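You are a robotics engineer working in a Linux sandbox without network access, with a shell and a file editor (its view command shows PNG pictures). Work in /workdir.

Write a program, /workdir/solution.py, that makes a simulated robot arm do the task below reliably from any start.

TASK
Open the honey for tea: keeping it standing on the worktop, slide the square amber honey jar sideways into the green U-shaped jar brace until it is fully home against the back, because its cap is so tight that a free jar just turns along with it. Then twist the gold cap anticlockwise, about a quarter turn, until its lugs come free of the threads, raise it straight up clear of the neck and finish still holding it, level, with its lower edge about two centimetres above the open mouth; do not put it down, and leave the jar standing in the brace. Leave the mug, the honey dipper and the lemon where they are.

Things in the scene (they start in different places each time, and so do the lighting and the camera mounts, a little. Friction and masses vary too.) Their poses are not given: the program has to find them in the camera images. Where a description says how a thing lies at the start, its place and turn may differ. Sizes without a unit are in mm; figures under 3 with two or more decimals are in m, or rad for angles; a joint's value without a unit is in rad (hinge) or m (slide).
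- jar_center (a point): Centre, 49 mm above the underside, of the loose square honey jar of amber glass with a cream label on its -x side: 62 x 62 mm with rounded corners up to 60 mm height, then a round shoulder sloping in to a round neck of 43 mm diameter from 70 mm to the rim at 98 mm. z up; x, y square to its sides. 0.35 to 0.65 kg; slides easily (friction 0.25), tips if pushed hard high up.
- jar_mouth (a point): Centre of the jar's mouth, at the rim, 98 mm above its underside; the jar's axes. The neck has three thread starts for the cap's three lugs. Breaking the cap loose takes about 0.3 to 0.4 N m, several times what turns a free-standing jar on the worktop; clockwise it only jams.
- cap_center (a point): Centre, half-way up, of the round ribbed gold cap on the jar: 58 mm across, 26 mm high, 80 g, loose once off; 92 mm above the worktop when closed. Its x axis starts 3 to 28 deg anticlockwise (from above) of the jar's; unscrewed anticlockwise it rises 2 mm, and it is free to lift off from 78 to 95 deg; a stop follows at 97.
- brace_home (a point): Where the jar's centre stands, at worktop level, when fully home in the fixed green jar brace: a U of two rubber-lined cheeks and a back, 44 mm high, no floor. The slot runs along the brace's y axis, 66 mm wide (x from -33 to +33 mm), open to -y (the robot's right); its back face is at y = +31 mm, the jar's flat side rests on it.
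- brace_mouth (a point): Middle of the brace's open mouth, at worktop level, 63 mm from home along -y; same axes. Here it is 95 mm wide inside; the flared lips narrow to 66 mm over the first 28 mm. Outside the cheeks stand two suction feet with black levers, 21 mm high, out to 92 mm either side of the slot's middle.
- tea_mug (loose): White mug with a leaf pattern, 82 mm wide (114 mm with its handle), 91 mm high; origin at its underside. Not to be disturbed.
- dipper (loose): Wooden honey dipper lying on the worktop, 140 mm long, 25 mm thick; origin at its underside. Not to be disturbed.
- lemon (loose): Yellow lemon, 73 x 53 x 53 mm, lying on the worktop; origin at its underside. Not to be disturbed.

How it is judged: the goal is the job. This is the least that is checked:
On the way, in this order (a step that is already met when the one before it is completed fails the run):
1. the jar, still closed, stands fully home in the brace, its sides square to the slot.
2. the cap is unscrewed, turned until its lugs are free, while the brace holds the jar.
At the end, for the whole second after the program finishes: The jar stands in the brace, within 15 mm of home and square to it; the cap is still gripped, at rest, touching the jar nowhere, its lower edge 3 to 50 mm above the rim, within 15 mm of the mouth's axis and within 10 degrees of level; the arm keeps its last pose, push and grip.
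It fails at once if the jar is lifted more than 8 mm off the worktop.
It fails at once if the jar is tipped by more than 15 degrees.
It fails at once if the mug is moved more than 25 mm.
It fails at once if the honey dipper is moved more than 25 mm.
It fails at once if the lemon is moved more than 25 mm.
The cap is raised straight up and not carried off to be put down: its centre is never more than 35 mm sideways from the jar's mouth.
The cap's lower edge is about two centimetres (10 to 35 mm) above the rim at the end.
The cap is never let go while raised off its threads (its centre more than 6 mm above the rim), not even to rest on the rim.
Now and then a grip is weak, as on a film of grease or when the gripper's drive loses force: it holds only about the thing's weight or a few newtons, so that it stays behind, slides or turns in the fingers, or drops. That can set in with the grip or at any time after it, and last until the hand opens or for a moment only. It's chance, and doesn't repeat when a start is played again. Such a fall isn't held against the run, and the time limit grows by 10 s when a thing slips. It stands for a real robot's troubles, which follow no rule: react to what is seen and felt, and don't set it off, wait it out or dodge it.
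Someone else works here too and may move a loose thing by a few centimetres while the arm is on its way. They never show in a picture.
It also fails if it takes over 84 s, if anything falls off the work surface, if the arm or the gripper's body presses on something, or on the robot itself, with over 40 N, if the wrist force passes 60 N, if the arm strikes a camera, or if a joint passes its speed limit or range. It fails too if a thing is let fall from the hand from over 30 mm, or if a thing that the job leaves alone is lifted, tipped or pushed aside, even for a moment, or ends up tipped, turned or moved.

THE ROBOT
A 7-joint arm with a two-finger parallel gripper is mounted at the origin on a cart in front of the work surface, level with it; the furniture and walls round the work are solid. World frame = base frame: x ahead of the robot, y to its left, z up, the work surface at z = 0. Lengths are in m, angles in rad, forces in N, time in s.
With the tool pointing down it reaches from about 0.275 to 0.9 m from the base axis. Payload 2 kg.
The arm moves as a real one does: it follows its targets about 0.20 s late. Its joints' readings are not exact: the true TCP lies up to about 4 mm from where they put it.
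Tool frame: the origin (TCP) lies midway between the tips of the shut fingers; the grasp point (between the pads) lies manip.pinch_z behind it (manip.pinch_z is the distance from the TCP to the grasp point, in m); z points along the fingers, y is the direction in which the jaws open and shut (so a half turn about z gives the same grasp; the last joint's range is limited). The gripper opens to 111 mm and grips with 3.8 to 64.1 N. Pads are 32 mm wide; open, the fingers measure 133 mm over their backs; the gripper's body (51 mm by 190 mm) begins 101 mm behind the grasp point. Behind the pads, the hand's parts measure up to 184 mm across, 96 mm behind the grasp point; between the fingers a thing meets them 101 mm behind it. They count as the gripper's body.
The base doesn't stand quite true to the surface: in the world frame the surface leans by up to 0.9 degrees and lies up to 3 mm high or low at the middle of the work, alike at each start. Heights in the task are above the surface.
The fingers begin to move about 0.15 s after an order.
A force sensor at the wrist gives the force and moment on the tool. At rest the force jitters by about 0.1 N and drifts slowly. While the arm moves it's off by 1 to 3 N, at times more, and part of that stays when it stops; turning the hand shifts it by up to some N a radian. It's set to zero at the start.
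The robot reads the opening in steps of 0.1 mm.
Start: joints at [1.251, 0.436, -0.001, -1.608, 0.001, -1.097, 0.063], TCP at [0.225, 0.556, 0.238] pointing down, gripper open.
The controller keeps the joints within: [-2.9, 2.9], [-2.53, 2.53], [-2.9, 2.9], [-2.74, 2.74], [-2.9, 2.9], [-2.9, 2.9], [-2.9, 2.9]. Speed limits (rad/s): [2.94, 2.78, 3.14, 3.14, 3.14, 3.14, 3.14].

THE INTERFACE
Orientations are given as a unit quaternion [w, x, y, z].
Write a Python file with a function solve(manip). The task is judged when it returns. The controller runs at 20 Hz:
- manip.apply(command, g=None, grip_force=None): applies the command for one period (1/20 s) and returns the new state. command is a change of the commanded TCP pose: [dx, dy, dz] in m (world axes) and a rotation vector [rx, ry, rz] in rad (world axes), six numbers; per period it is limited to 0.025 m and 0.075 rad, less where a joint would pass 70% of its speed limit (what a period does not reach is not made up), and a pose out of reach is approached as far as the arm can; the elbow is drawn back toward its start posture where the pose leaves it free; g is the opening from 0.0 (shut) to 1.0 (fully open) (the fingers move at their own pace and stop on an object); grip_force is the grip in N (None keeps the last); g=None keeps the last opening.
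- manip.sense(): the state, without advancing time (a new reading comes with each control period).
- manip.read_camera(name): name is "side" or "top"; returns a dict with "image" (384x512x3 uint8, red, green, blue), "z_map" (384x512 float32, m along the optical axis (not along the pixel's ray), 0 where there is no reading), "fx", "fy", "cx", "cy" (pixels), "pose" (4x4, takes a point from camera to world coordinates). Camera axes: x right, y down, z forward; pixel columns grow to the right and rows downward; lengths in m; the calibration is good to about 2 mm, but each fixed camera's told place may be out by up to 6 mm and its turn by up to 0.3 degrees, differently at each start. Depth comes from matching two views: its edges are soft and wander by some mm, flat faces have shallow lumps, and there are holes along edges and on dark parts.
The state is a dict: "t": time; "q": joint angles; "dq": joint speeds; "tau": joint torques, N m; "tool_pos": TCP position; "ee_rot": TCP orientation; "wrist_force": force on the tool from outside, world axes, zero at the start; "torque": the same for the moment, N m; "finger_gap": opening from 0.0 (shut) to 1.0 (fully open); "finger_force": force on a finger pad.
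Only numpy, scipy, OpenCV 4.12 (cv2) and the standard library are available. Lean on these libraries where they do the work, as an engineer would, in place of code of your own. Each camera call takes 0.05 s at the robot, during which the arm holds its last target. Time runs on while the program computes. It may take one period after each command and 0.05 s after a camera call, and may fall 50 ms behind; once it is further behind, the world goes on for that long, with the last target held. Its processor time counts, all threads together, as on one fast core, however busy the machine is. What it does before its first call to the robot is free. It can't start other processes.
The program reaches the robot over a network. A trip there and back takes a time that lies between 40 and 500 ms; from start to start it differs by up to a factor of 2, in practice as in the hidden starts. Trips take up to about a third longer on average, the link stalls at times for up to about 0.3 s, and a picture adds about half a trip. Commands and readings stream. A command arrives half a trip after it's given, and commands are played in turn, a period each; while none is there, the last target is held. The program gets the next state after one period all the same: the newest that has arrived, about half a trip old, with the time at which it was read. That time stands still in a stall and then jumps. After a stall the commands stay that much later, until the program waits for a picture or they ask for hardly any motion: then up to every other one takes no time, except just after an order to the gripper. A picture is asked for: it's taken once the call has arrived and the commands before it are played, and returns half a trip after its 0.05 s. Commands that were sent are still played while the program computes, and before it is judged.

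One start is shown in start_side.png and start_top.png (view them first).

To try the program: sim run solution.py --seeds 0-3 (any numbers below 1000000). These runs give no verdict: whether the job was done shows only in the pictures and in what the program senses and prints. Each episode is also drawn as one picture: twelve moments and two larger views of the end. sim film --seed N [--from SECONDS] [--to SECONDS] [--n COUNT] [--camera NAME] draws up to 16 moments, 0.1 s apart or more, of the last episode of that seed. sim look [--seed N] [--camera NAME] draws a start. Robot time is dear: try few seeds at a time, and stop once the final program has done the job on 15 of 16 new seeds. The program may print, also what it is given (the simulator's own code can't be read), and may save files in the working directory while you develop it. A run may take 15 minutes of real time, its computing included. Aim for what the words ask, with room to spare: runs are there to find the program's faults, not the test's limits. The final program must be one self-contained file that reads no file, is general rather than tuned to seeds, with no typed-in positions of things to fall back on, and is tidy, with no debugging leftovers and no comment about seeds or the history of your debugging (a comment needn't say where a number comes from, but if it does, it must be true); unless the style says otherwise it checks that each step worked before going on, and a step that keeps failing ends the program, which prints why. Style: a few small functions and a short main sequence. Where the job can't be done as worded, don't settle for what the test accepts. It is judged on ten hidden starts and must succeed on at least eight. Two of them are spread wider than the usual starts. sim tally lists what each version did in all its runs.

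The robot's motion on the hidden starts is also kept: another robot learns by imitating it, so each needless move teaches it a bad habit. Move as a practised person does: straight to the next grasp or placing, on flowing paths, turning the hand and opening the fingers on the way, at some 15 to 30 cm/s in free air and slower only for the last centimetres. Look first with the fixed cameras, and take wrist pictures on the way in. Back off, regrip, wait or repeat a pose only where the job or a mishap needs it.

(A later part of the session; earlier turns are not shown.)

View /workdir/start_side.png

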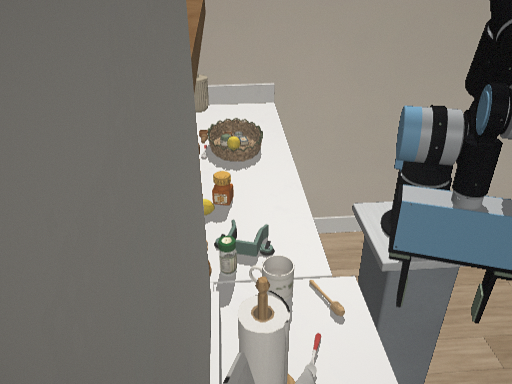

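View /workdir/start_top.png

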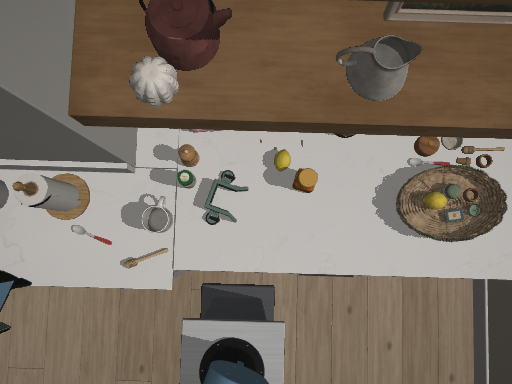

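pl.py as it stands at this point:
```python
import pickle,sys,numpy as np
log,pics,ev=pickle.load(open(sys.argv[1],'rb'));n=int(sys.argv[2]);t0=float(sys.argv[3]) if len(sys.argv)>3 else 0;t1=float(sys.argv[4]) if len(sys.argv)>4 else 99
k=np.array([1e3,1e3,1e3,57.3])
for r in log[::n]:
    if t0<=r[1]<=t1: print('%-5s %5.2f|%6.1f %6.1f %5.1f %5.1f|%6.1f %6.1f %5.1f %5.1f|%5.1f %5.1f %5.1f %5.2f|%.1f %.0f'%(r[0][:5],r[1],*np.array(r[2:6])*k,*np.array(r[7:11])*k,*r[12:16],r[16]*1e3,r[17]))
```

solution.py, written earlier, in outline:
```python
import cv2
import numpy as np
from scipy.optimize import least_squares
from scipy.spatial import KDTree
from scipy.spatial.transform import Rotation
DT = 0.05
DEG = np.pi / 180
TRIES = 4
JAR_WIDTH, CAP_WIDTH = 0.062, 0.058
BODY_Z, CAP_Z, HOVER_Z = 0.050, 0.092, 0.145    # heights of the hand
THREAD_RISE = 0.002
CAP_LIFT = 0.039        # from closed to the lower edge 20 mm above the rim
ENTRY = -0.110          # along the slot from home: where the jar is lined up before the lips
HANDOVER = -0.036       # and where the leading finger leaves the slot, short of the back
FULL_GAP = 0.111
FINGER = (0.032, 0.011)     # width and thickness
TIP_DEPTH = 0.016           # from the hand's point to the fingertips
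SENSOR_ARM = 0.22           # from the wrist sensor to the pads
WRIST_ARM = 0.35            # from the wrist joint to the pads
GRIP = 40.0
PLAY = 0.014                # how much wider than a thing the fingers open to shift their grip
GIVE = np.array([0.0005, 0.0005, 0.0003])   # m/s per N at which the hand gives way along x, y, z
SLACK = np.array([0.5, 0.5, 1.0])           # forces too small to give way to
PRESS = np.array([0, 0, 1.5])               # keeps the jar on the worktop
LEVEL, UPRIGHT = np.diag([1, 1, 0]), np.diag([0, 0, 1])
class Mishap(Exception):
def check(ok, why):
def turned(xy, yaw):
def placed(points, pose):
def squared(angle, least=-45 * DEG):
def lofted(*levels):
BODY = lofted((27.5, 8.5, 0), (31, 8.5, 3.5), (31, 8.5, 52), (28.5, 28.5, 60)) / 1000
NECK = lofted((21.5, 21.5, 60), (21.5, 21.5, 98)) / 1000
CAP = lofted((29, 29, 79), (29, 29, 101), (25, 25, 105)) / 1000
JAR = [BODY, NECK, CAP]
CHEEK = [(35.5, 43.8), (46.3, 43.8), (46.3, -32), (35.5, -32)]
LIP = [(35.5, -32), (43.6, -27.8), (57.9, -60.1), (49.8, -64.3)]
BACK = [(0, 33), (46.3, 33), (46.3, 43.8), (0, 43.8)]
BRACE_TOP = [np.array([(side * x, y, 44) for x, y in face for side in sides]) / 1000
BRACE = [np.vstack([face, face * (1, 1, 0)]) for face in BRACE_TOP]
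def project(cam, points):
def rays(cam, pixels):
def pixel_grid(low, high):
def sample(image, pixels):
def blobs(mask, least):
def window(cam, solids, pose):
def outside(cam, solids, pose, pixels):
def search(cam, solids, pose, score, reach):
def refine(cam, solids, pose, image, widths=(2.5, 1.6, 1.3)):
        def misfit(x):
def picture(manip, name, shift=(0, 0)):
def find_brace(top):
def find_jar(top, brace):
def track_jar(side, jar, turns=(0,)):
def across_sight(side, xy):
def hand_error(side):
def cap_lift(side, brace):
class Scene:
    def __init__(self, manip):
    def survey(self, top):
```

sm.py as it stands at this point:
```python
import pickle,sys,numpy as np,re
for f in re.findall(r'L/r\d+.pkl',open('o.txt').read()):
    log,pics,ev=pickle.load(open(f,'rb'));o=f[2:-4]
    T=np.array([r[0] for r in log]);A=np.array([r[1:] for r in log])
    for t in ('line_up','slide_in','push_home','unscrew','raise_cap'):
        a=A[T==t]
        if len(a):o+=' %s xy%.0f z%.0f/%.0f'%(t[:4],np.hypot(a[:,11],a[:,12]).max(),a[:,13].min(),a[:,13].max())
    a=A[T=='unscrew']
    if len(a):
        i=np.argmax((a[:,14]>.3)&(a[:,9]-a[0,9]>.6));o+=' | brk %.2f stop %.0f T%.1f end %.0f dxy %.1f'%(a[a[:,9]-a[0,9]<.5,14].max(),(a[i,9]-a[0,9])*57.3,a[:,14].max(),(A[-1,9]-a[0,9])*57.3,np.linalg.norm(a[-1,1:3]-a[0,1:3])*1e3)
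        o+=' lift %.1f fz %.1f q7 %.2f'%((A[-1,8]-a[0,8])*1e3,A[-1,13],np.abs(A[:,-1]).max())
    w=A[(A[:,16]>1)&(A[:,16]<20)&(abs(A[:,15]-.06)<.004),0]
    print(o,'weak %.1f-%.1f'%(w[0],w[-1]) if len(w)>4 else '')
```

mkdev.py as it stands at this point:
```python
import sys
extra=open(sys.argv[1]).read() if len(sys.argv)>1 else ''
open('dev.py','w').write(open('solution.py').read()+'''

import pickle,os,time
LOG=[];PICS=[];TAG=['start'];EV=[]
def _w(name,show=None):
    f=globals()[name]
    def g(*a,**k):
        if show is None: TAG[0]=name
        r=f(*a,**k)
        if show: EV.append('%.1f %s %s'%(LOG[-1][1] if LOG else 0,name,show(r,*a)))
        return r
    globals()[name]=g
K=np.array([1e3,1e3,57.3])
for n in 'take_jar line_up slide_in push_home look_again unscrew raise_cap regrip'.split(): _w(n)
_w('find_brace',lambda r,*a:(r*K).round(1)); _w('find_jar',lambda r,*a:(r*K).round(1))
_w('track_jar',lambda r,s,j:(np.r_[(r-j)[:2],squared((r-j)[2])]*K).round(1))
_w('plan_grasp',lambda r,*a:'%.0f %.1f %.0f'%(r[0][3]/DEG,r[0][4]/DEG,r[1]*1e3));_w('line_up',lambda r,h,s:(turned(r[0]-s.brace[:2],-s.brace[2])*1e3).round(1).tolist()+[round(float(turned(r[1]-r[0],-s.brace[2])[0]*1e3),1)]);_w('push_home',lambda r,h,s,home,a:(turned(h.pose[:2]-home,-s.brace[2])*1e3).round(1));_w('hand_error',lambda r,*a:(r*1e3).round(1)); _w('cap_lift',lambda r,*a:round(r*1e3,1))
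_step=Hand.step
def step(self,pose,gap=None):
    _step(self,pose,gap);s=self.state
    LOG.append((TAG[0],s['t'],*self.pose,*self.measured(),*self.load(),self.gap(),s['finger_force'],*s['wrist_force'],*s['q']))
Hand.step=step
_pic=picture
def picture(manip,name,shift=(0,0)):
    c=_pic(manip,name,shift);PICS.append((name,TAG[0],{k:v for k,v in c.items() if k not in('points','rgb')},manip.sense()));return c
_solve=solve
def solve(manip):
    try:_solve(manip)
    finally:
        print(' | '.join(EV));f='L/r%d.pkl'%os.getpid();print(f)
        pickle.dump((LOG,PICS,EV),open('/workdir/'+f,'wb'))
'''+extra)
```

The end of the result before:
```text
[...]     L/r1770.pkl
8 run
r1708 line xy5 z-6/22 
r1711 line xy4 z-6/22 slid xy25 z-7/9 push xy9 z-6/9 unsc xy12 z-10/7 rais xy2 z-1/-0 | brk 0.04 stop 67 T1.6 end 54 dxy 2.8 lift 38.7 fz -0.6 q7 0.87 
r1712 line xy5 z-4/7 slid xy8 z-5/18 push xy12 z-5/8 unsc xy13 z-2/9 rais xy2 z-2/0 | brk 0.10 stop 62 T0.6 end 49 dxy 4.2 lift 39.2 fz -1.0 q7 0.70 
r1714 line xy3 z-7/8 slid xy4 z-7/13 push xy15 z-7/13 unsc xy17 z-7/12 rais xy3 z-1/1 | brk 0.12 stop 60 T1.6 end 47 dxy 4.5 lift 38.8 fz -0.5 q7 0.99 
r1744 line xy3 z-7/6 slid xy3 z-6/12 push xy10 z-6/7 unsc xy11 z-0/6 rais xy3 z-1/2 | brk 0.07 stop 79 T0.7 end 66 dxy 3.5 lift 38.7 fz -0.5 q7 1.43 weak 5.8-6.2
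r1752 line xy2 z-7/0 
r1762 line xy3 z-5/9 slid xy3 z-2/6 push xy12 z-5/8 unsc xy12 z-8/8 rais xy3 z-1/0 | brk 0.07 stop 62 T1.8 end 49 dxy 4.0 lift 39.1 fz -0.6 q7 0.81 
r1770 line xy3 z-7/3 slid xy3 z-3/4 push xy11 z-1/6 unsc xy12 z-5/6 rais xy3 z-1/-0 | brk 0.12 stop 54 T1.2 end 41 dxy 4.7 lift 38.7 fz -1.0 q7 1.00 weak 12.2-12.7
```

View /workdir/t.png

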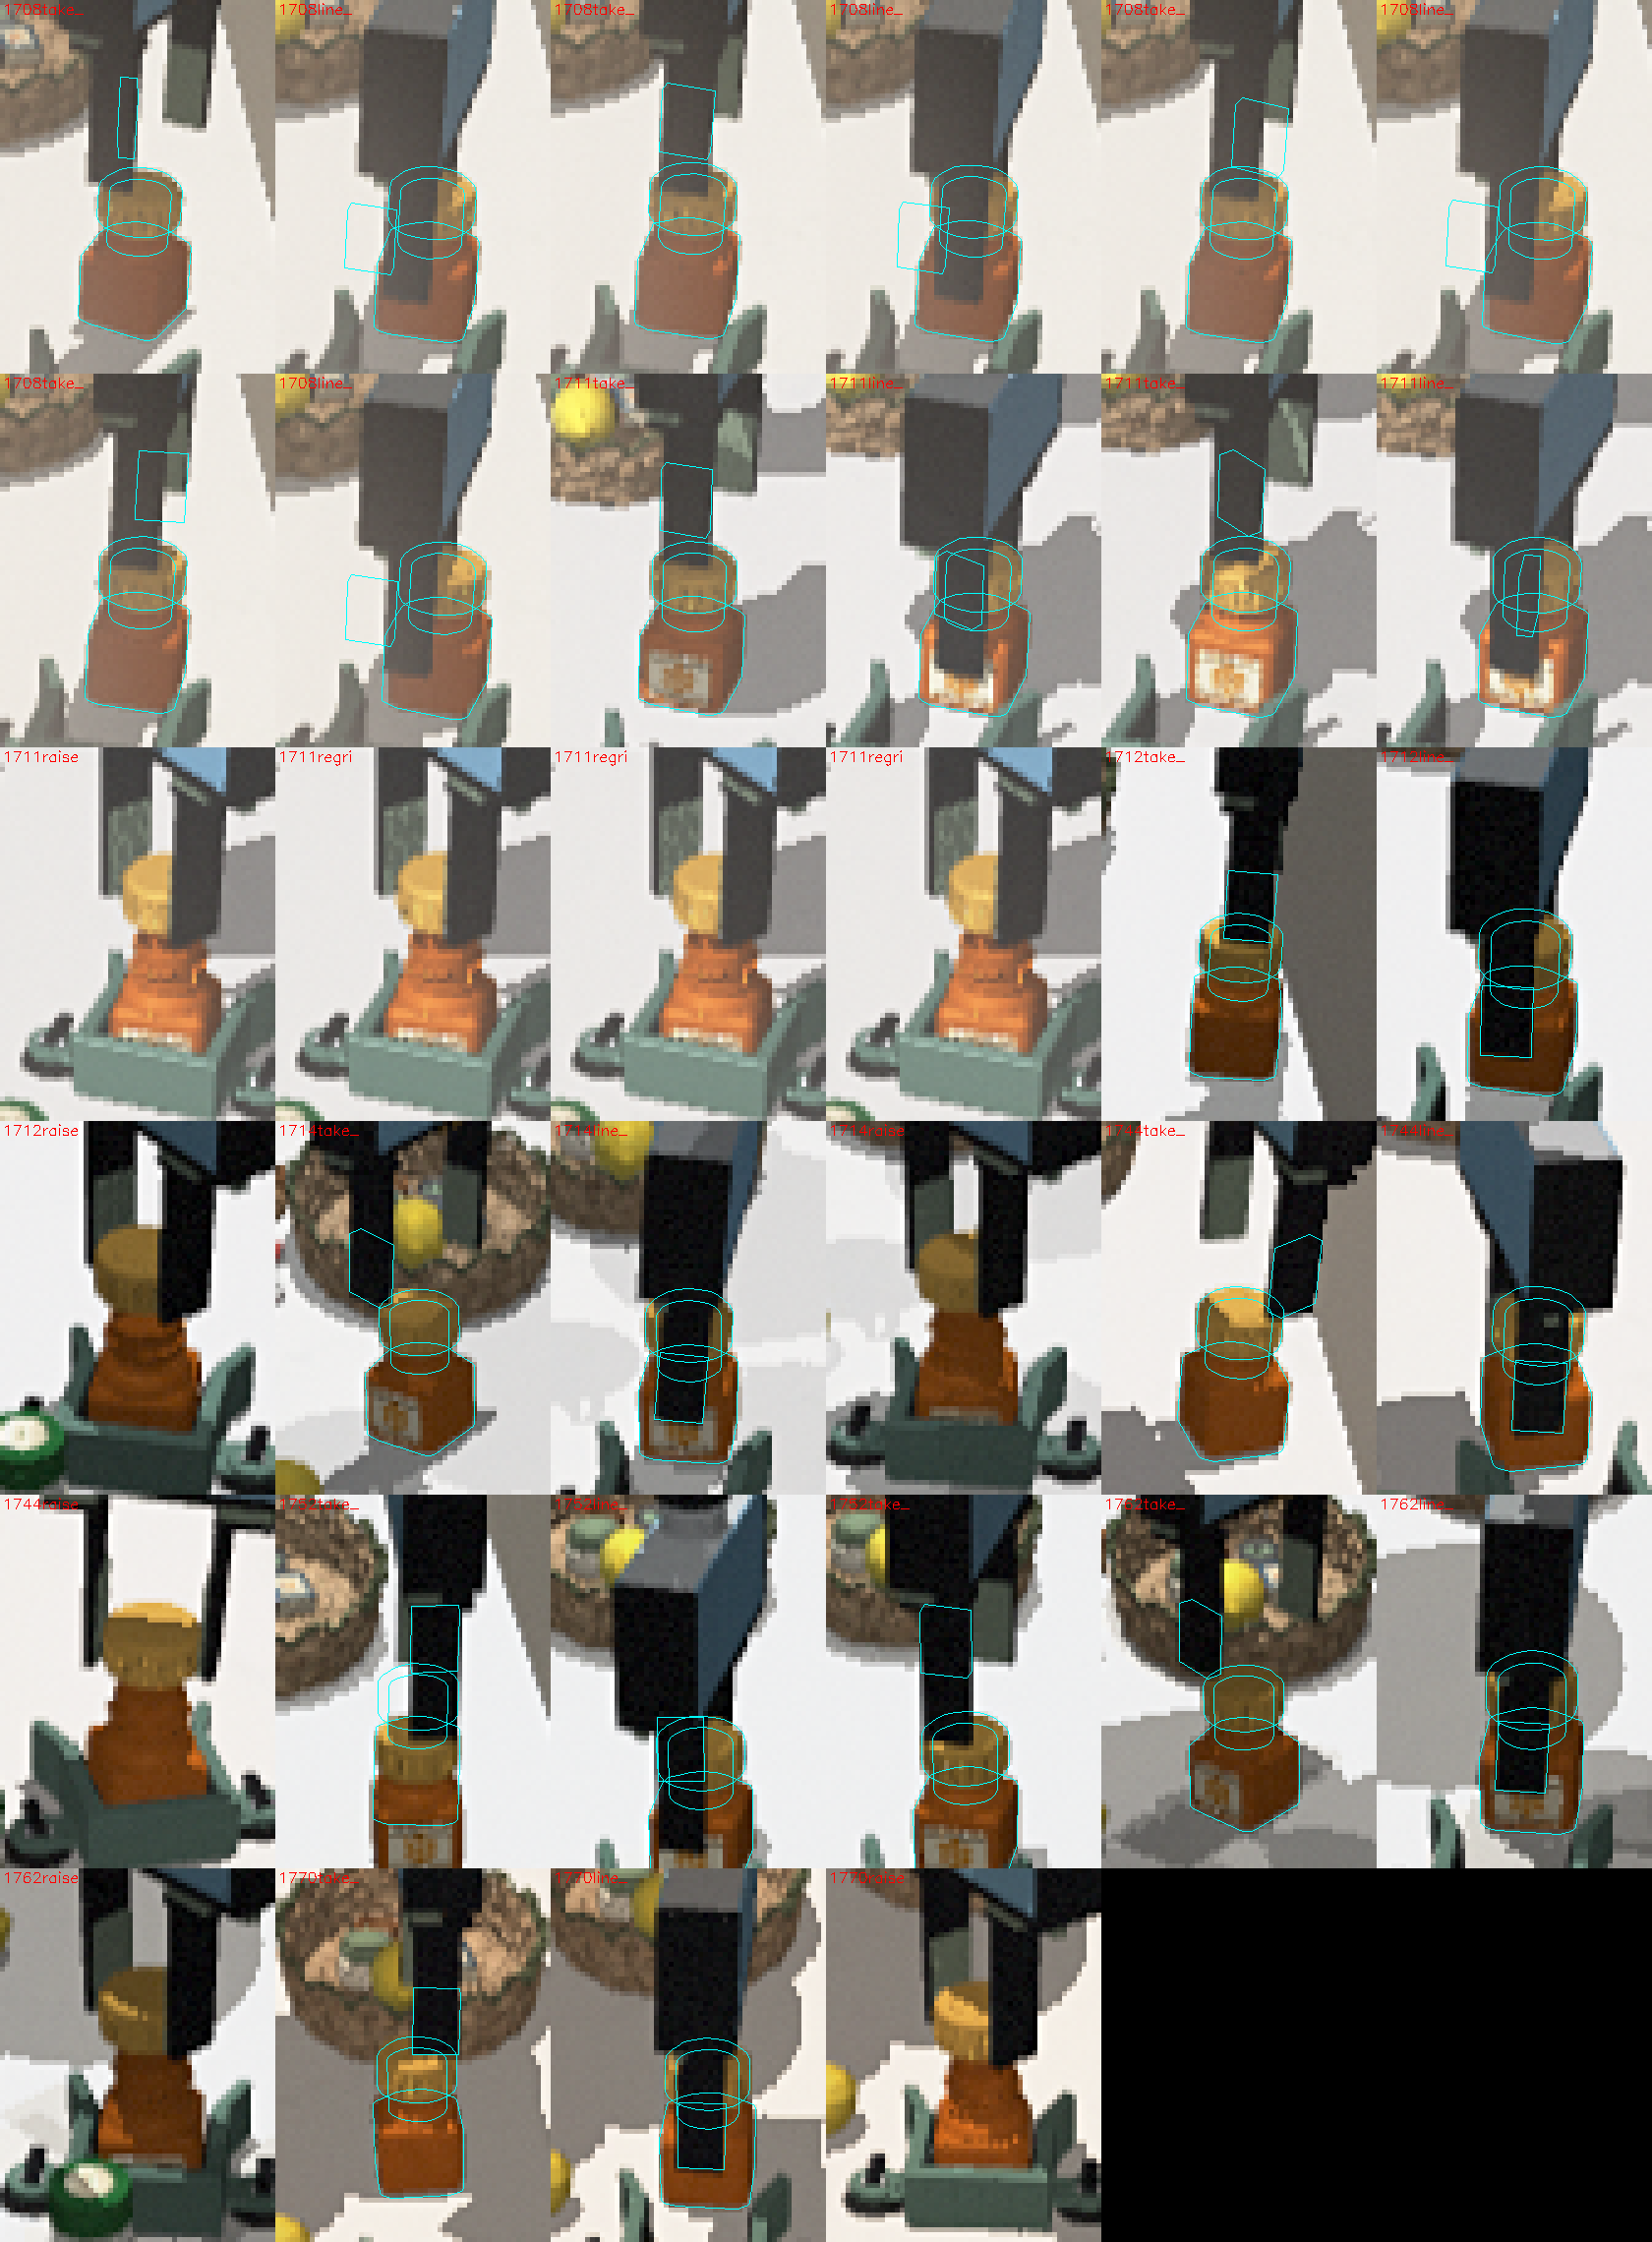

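```bash
cd /workdir; cat > x3.py <<'E'

def _solve(manip):
    hand=Hand(manip);scene=Scene(manip)
    def shots(tag,n,dt):
        TAG[0]=tag
        for i in range(n): picture(manip,'side');hand.wait(dt)
    shots('idle',16,.5)
    over,gap=plan_grasp(scene,0);over[3]=scene.jar[2]%(np.pi/2);over[4]=0
    hand.move([over],.3);over[:2]-=hand_error(picture(manip,'side',scene.shift_at_jar))
    hand.move([np.r_[over[:2],CAP_Z,over[3:]]],.1);hand.wait(.5);shots('open',4,.2)
    hand.move([np.r_[over[:2],BODY_Z,over[3:]]],.1);hand.wait(.5);hand.grip(JAR_WIDTH);shots('body',5,.2);hand.open(.1)
    hand.move([np.r_[over[:2],CAP_Z,over[3:]]],.1);hand.wait(.5);shots('open',4,.2)
    hand.grip(CAP_WIDTH);shots('cap',5,.2);hand.open(.1);shots('open',4,.2)
E
python mkdev.py x3.py; sim run dev.py --seeds 11 > o2.txt; cat o2.txt; cat > ky.py <<'E'
import pickle,re,cv2,numpy as np,solution as S
log,pics,ev=pickle.load(open(re.findall(r'L/r\d+.pkl',open('o2.txt').read())[0],'rb'))
R=[]
for n,tag,c,st in pics[1:]:
    uv=S.project(c,np.array([.474,-.216,.09])).astype(int)
    if not R:u,v=uv
    im=cv2.resize(np.uint8(np.clip((c['image'][v-10:v+12,u-14:u+14]-50)*1.5,0,255)),None,fx=8,fy=8,interpolation=cv2.INTER_CUBIC);cv2.putText(im,'%s %.1f'%(tag,st['t']),(2,14),0,.5,(255,0,0),1);R.append(im)
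while len(R)%8:R.append(R[0]*0)
A=np.vstack([np.hstack(R[i:i+8]) for i in range(0,len(R),8)])
B=[np.uint8(pickle.load(open(f,'rb'))[1][i][2]['image']) for f in ('L/r1708.pkl','L/r1711.pkl') for i in (0,1)]
cv2.imwrite('t.png',np.vstack([A,cv2.resize(np.hstack(B),(1792,336))])[...,::-1])
E
python ky.py; python - <<'E'
import re
open('/workdir/o.txt','a').write('L/r1565.pkl L/r1566.pkl L/r1569.pkl')
E
python sm.py | tail -3
```

View /workdir/t.png

```text
seed 11: stopped at 32.85 s: the program stopped with an error, or used up its computing time (32.85 s, 0.23 s of it while the program computed)
  peaks (forces smoothed over 0.04 s; joint_speed as a share of its limit): {'wrist_N': 7.4, 'joint_speed': 0.29}
  printed:
    Traceback (most recent call last):
      File "/workdir/dev.py", line 641, in solve
        pickle.dump((LOG,PICS,EV),open('/workdir/'+f,'wb'))
        ~~~~~~~~~~~^^^^^^^^^^^^^^^^^^^^^^^^^^^^^^^^^^^^^^^^
    OSError: [Errno 27] File too large
    0.0 find_brace [480.9 -44.8 -19.1] | 0.0 find_jar [ 455.8 -213.9   71. ] | 0.0 track_jar [18.4 -2.   1.2] | 12.7 plan_grasp -19 0.0 100 | 15.9 hand_error [-12.9   1.3]
    L/r1880.pkl
seed 11 drawn, picture: /workdir/pics/film_28_11.png
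1 run
r1565 line xy4 z-4/7 slid xy9 z-6/15 push xy9 z-7/12 unsc xy9 z-5/4 rais xy2 z-2/1 | brk 0.07 stop 0 T0.1 end 65 dxy 4.3 lift 38.3 fz -1.6 q7 1.07 
r1566 line xy6 z-6/9 slid xy7 z-7/12 push xy10 z-7/8 unsc xy10 z-7/8 rais xy1 z-2/0 | brk 0.02 stop 0 T0.0 end 52 dxy 0.7 lift 37.9 fz -1.8 q7 1.26 
r1569 line xy3 z-1/1 slid xy4 z-6/9 push xy10 z-6/8 unsc xy11 z-5/6 rais xy5 z-2/1 | brk 0.08 stop 0 T0.1 end 66 dxy 3.1 lift 38.8 fz -1.2 q7 1.04 
Traceback (most recent call last):
  File "/workdir/ky.py", line 2, in <module>
    log,pics,ev=pickle.load(open(re.findall(r'L/r\d+.pkl',open('o2.txt').read())[0],'rb'))
                ~~~~~~~~~~~^^^^^^^^^^^^^^^^^^^^^^^^^^^^^^^^^^^^^^^^^^^^^^^^^^^^^^^^^^^^^^^
_pickle.UnpicklingError: pickle data was truncated
```

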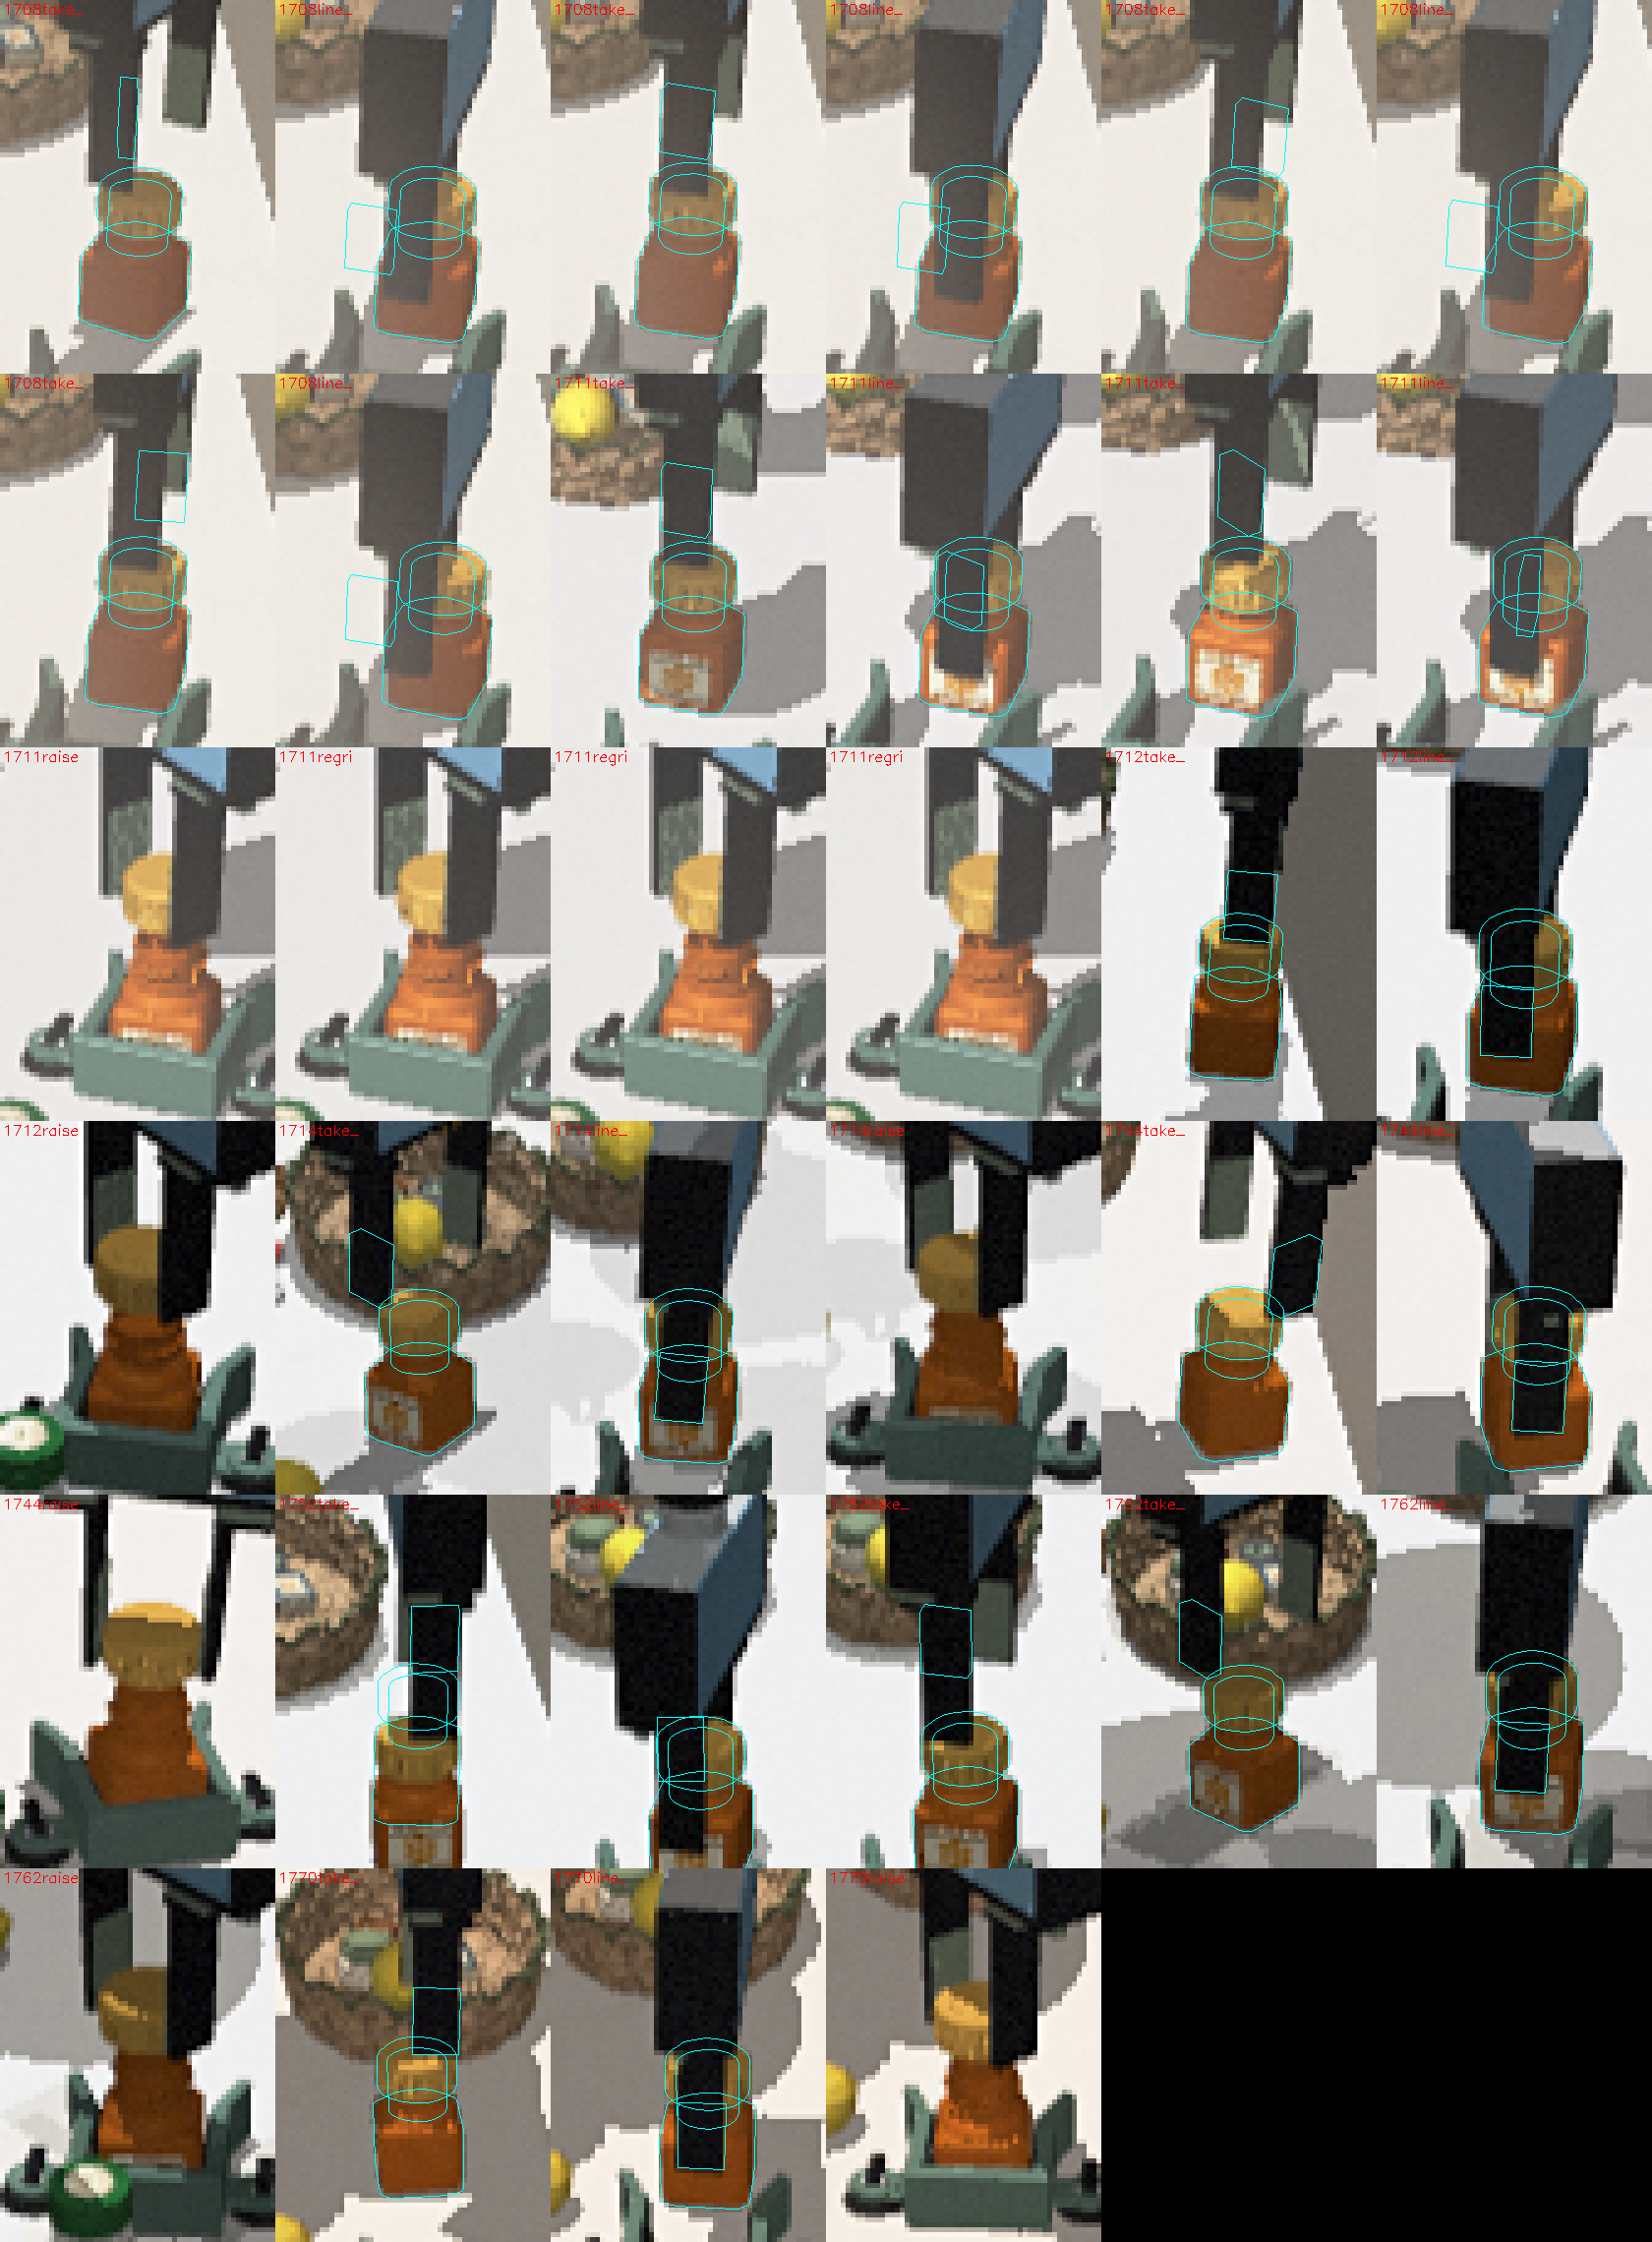

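```bash
cd /workdir; rm L/r1880.pkl; python - <<'E'
m=open('mkdev.py').read()
i=m.index('_pic=picture');j=m.index('_solve=solve')
m=m[:i]+'''_pic=picture
class _Cam:
    def __init__(s,m):s.m=m
    def sense(s):return s.m.sense()
    def read_camera(s,n):s.c=s.m.read_camera(n);return s.c
def picture(manip,name,*a,**k):
    m=_Cam(manip);c=_pic(m,name,*a,**k);PICS.append((name,TAG[0],dict(m.c,pose=c['pose'],state=c['state']),c['state']));return c
'''+m[j:]
open('mkdev.py','w').write(m)
E
sed -i "s/shots('idle',16,.5)/shots('idle',12,.7)/; s/,5,.2)/,3,.4)/g; s/,4,.2)/,3,.3)/g" x3.py; python mkdev.py x3.py; sim run dev.py --seeds 11 > o2.txt; sed -i "s/c\['image'\]\[v-10:v+12,u-14:u+14\]-50/c['image'][v-10:v+12,u-14:u+14]-50./" ky.py; python ky.py
```

View /workdir/t.png

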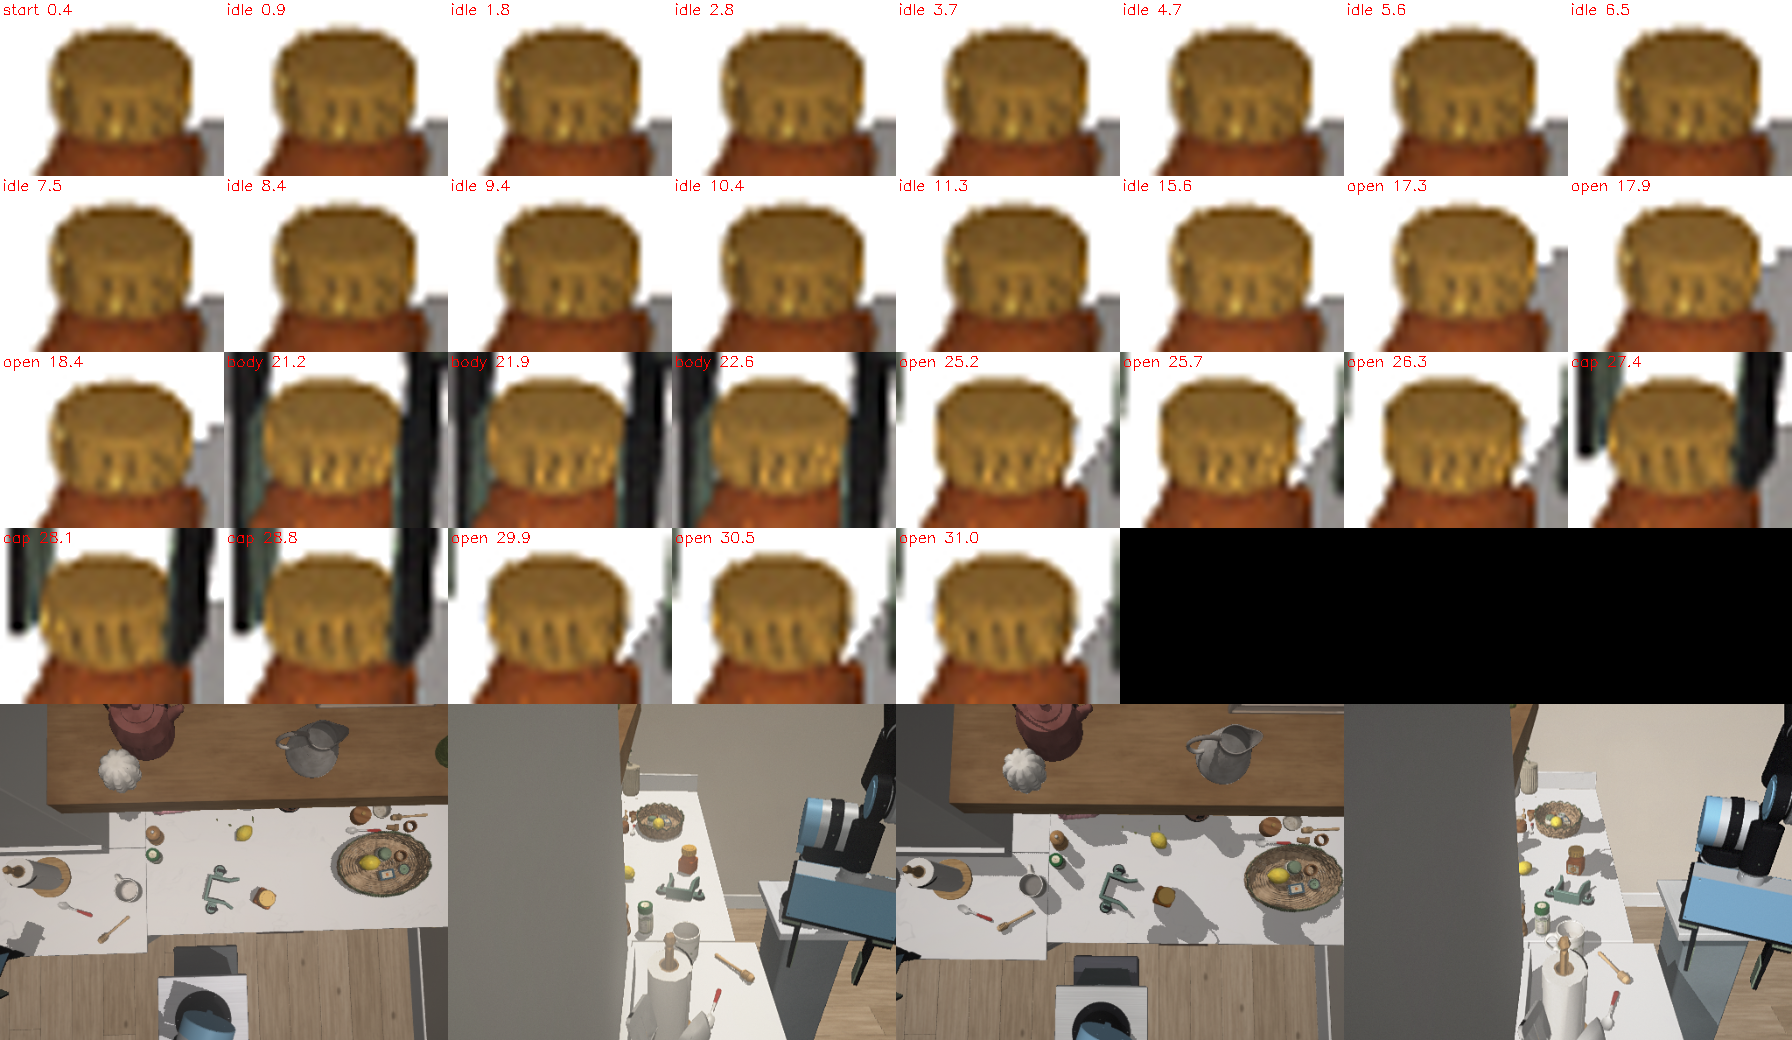

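```bash
cd /workdir; python pl.py L/r1712.pkl 1 15.3 16.9;echo; python pl.py L/r1744.pkl 2 15.8 17.3; echo; python pl.py L/r1711.pkl 2 7.5 10.5; cat > hz.py <<'E'
import solution as S,pickle,sys,numpy as np,cv2
for f in sys.argv[1:]:
    log,pics,ev=pickle.load(open(f,'rb'))
    class M:
        def read_camera(s,n):return s.c
        def sense(s):return s.c['state']
    for n,tag,c,st in pics[2:]:
        if tag=='line_up':
            m=M();m.c=c;c=S.picture(m,n);yaw=[r for r in log if r[1]<=st['t']][-1][10]
            j=S.track_jar(c,np.r_[st['tool_pos'][:2],yaw]);z=np.arange(-.012,.06,.0005)
            P=np.stack([np.c_[np.tile(j[:2]+S.turned([x,.033],yaw),(len(z),1)),z] for x in(-.006,0,.006)])
            p=S.sample(c['image'][...,0],S.project(c,P)).mean(0);lo=p[-10:].mean();i=np.argmax(p[::-1]>lo+25);print(f,'tip',round(z[::-1][i]*1e3,1),'told',round(st['tool_pos'][2]*1e3,1))
E
python hz.py L/r156[569].pkl L/r17*.pkl
```

```text
unscr 15.31| 511.7   33.5  93.5  42.2| 511.8   34.3  93.0  20.3| -0.3  -4.3   0.0  0.07|58.0 40
unscr 15.38| 511.7   33.4  93.5  44.2| 511.9   34.2  93.2  24.4|  0.1  -4.3   0.1  0.06|58.0 40
unscr 15.43| 511.7   33.4  93.5  45.9| 512.1   34.2  93.3  27.2|  0.3  -4.2  -0.1  0.07|58.0 40
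unscr 15.47| 511.7   33.4  93.5  47.3| 512.2   34.2  93.4  29.5|  0.6  -4.1   0.7  0.05|58.0 40
unscr 15.54| 511.7   33.3  93.6  48.4| 512.5   34.2  93.5  33.1|  0.9  -3.8   0.2  0.05|58.0 40
unscr 15.59| 511.7   33.3  93.6  49.3| 512.6   34.2  93.6  35.7|  1.1  -3.8  -0.5  0.04|58.0 40
unscr 15.63| 511.8   33.2  93.6  50.1| 512.7   34.2  93.6  37.8|  1.2  -3.7  -0.4  0.03|58.0 40
unscr 15.68| 511.8   33.2  93.6  50.9| 512.7   34.2  93.7  40.1|  1.2  -3.4  -0.5  0.05|58.0 40
unscr 15.74| 511.8   33.2  93.5  51.7| 512.7   34.2  93.7  42.5|  1.4  -3.0  -1.1  0.04|58.0 40
unscr 15.78| 511.9   33.2  93.5  52.5| 512.8   34.2  93.8  44.0|  1.3  -2.8  -1.4  0.03|58.0 40
unscr 15.83| 511.9   33.2  93.5  53.3| 512.8   34.1  93.8  45.6|  1.4  -3.6  -1.5  0.12|58.0 40
unscr 15.88| 511.9   33.1  93.5  54.1| 512.8   33.9  93.8  46.9|  1.9  -4.2  -1.2  0.24|58.0 40
unscr 15.93| 512.0   33.1  93.5  54.9| 513.0   33.7  93.9  48.0|  1.9  -5.1  -1.1  0.36|58.0 40
unscr 15.95| 512.0   33.0  93.4  54.8| 513.0   33.6  93.9  48.4|  1.9  -5.5  -0.6  0.38|58.0 40
unscr 16.03| 512.1   32.9  93.4  54.3| 513.0   33.1  93.9  50.0|  0.7  -6.2   0.7  0.45|58.0 40
unscr 16.08| 512.1   32.9  93.4  53.2| 512.8   32.9  93.9  50.9| -0.1  -6.5   2.5  0.50|58.0 40
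unscr 16.13| 512.1   32.8  93.4  51.4| 512.5   32.7  93.8  51.7| -0.6  -6.8   3.0  0.52|58.0 40
unscr 16.19| 512.1   32.6  93.4  49.3| 512.2   32.6  93.8  52.7| -1.3  -7.4   3.9  0.57|58.0 40
unscr 16.24| 512.1   32.5  93.4  47.1| 512.1   32.6  93.8  53.3| -1.7  -8.0   4.6  0.62|58.0 40
unscr 16.28| 512.1   32.4  93.5  44.8| 511.9   32.4  93.8  53.7| -2.1  -7.0   4.3  0.56|58.0 40
unscr 16.33| 512.0   32.3  93.5  42.6| 511.7   32.4  93.9  53.8|  0.1  -6.2   1.0  0.52|58.0 40
unscr 16.38| 512.0   32.2  93.5  40.3| 511.7   32.4  94.1  53.4|  0.0  -5.1  -1.5  0.37|58.0 40
unscr 16.43| 512.0   32.1  93.5  38.3| 511.7   32.4  94.2  52.8| -0.2  -4.3  -1.6  0.21|58.0 40
unscr 16.48| 512.0   32.1  93.4  36.6| 511.7   32.6  94.3  51.3| -0.9  -2.4  -1.0  0.09|58.0 40
unscr 16.53| 512.0   32.1  93.4  35.6| 511.7   33.0  94.2  49.7| -0.9  -1.3  -1.2  0.06|58.0 40
unscr 16.58| 512.0   32.1  93.4  35.1| 511.9   33.2  94.2  48.0| -0.3  -1.7  -0.9  0.01|58.0 40
unscr 16.64| 512.0   32.1  93.4  35.0| 512.1   33.3  94.2  45.7| -0.4  -1.8  -0.6  0.02|58.0 40
raise 16.68| 512.0   32.0  93.6  35.0| 512.2   33.3  94.2  44.0| -0.5  -1.8  -0.5  0.02|58.0 40
raise 16.73| 512.0   32.0  94.3  35.0| 512.2   33.3  94.1  42.0| -0.6  -1.9  -0.6  0.03|58.0 40
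raise 16.78| 512.0   32.0  95.6  35.0| 512.3   33.3  94.1  40.2| -0.7  -1.8  -0.2  0.04|58.0 40
raise 16.82| 512.0   31.9  97.0  35.0| 512.3   33.3  94.0  38.9| -0.6  -1.8  -0.1  0.03|58.0 40
raise 16.89| 512.0   31.9  97.9  35.0| 512.2   33.4  94.0  37.4| -0.7  -2.0   0.2  0.02|58.0 40

unscr 15.81| 473.3   36.8  93.8  94.3| 473.6   37.1  94.7  89.1|  3.4  -3.0  -0.0  0.26|57.6 40
unscr 15.90| 473.4   36.7  93.8  95.9| 473.6   36.7  94.8  90.5|  3.0  -4.0  -0.3  0.29|57.6 40
unscr 16.00| 473.5   36.6  93.8  96.5| 473.3   36.4  94.9  92.1|  2.3  -5.4   0.5  0.36|57.6 40
unscr 16.07| 473.6   36.5  93.8  94.9| 473.0   36.2  94.9  93.1|  1.8  -6.0   1.4  0.39|57.6 40
unscr 16.07| 473.6   36.3  93.8  91.0| 473.0   36.2  94.9  93.1|  1.8  -6.0   1.4  0.39|57.6 40
unscr 16.30| 473.7   36.1  93.8  86.5| 472.7   35.5  94.8  95.5|  0.3  -4.4   2.3  0.64|57.6 40
unscr 16.38| 473.7   36.0  93.8  82.1| 472.7   35.5  94.8  95.7| -0.4  -5.5   4.2  0.70|57.6 40
unscr 16.50| 473.6   35.8  93.9  79.1| 472.8   35.7  94.7  95.0| -0.5  -5.8   3.4  0.36|57.6 40
unscr 16.60| 473.6   35.7  93.9  78.3| 472.8   35.8  94.6  92.6| -0.5  -3.4   2.3  0.06|57.6 40
raise 16.71| 473.6   35.6  94.1  78.3| 473.1   36.2  94.5  88.8| -0.2  -2.9   0.9 -0.01|57.6 40
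raise 16.80| 473.6   35.5  96.1  78.3| 472.9   36.4  94.4  85.2| -0.4  -2.1   1.4 -0.01|57.6 40
raise 16.90| 473.6   35.4  98.4  78.3| 472.9   36.5  94.3  81.9| -0.3  -2.2   2.1 -0.02|57.6 40
raise 16.98| 473.6   35.4  98.9  78.3| 473.0   36.5  94.3  80.2| -0.3  -2.4   1.5 -0.01|57.6 40
raise 17.10| 473.6   35.3  98.9  78.3| 473.1   36.4  94.5  79.0| -0.5  -1.9   0.0 -0.00|57.6 40
raise 17.20| 473.6   35.2  98.9  78.3| 473.1   36.4  95.2  78.6| -0.2  -0.6  -0.5 -0.00|57.6 40
raise 17.30| 473.6   35.2  98.9  78.3| 473.2   36.2  96.7  78.4| -0.4  -0.2  -0.9 -0.00|57.6 40

slide  7.83| 452.6 -148.7  49.4 -19.1| 454.1 -147.8  50.8 -18.9| -1.0  -3.9   9.2 -0.06|61.8 40
slide  7.91| 453.2 -146.4  49.6 -19.1| 454.1 -147.8  50.8 -18.9| -1.0  -3.9   9.4 -0.06|61.8 40
slide  8.02| 454.5 -141.8  49.8 -19.1| 454.1 -147.6  50.8 -18.9| -0.8  -3.7   8.6 -0.05|61.8 40
slide  8.11| 456.0 -136.1  50.0 -19.1| 454.1 -147.1  50.8 -18.9| -0.7  -3.5   7.4 -0.06|61.8 40
slide  8.22| 457.6 -130.4  50.1 -19.1| 454.1 -145.6  50.8 -19.1| -1.1  -3.2   5.9 -0.04|61.8 40
slide  8.30| 459.1 -125.0  50.2 -19.1| 454.5 -142.7  50.8 -19.1| -1.3  -2.9   4.6 -0.03|61.8 40
slide  8.42| 460.7 -120.1  50.3 -19.1| 455.8 -136.8  50.8 -19.1| -1.4  -2.9   4.3 -0.01|61.8 40
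slide  8.50| 462.3 -115.5  50.3 -19.1| 457.0 -132.3  50.9 -19.0| -1.4  -3.0   3.3 -0.01|61.8 40
slide  8.59| 463.8 -111.2  50.3 -19.1| 458.4 -127.5  50.9 -19.0| -1.3  -3.0   3.3 -0.01|61.8 40
slide  8.72| 465.1 -107.6  50.4 -19.1| 460.4 -121.0  50.9 -19.0| -1.3  -3.0   4.1 -0.00|61.8 40
slide  8.82| 466.2 -104.2  50.4 -19.1| 461.7 -116.9  50.9 -19.1| -1.2  -2.9   5.6  0.01|61.8 40
slide  8.92| 467.4 -100.9  50.5 -19.1| 462.8 -112.7  50.9 -19.1| -1.0  -2.8   5.4  0.01|61.8 40
slide  9.02| 468.5  -97.6  50.6 -19.1| 464.0 -108.8  50.9 -19.1| -1.0  -2.9   5.1  0.01|61.8 40
slide  9.11| 469.7  -94.3  50.7 -19.1| 465.1 -105.5  50.9 -19.1| -0.9  -2.8   4.1  0.01|61.8 40
slide  9.22| 470.9  -91.0  50.7 -19.1| 466.6 -101.3  50.9 -19.1| -0.7  -2.6   1.5  0.00|61.8 40
slide  9.30| 472.0  -87.7  50.7 -19.1| 467.5  -98.7  51.0 -19.1| -0.4  -1.9  -0.8  0.01|61.8 40
slide  9.42| 472.5  -86.6  50.6 -19.1| 468.3  -96.6  51.1 -18.8| -4.2 -18.1  -6.0 -0.43|61.8 40
slide  9.52| 470.8  -91.8  50.5 -19.1| 469.8  -93.7  51.2 -19.1|  2.2  -4.6  -6.0  0.03|61.8 40
slide  9.62| 468.2  -99.4  50.3 -19.1| 471.9  -88.4  51.2 -19.0|  1.3  -1.1  -5.5  0.01|61.8 40
slide  9.71| 465.6 -106.9  50.2 -19.1| 472.6  -86.5  51.1 -19.0|  1.7  -0.7  -4.5  0.03|61.8 40
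slide  9.81| 463.0 -114.5  50.1 -19.1| 472.0  -88.5  51.0 -18.9|  0.6   1.1  -2.7  0.01|61.8 40
slide  9.92| 460.4 -122.1  50.0 -19.1| 469.6  -95.4  51.0 -18.9|  1.0   0.6  -4.0  0.03|61.8 40
slide 10.01| 457.7 -129.6  49.9 -19.1| 466.8 -103.0  51.0 -19.1|  0.3   0.5  -2.8 -0.01|61.8 40
slide 10.11| 455.1 -137.2  49.9 -19.1| 464.1 -111.0  50.9 -19.1|  0.3   0.7  -2.0 -0.00|61.8 40
slide 10.22| 452.8 -143.6  49.9 -19.1| 461.6 -119.1  50.9 -19.2|  0.2   1.2  -1.0  0.01|61.8 40
slide 10.30| 452.2 -145.4  49.9 -19.1| 459.6 -125.2  50.9 -19.1|  0.2   1.4   0.8  0.01|61.8 40
look_ 10.42| 452.2 -145.4  49.9 -19.1| 456.7 -133.8  50.9 -19.1|  0.1   1.8   2.5  0.01|61.8 40
look_ 10.50| 452.2 -145.4  49.9 -19.1| 454.8 -139.2  50.9 -19.2|  0.2   2.0   3.1  0.01|61.8 40
L/r1565.pkl tip 32.5 told 35.9
L/r1566.pkl tip 32.0 told 34.4
L/r1569.pkl tip 35.0 told 34.8
L/r1708.pkl tip 30.5 told 34.6
L/r1708.pkl tip 31.5 told 36.5
L/r1708.pkl tip 29.0 told 36.4
L/r1708.pkl tip 30.5 told 36.2
L/r1711.pkl tip 33.0 told 34.8
L/r1711.pkl tip 33.5 told 36.4
L/r1712.pkl tip 31.0 told 34.4
L/r1714.pkl tip 35.5 told 35.4
L/r1744.pkl tip 32.5 told 34.6
L/r1752.pkl tip 34.5 told 34.2
L/r1762.pkl tip 34.5 told 35.5
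L/r1770.pkl tip 35.0 told 34.7
```

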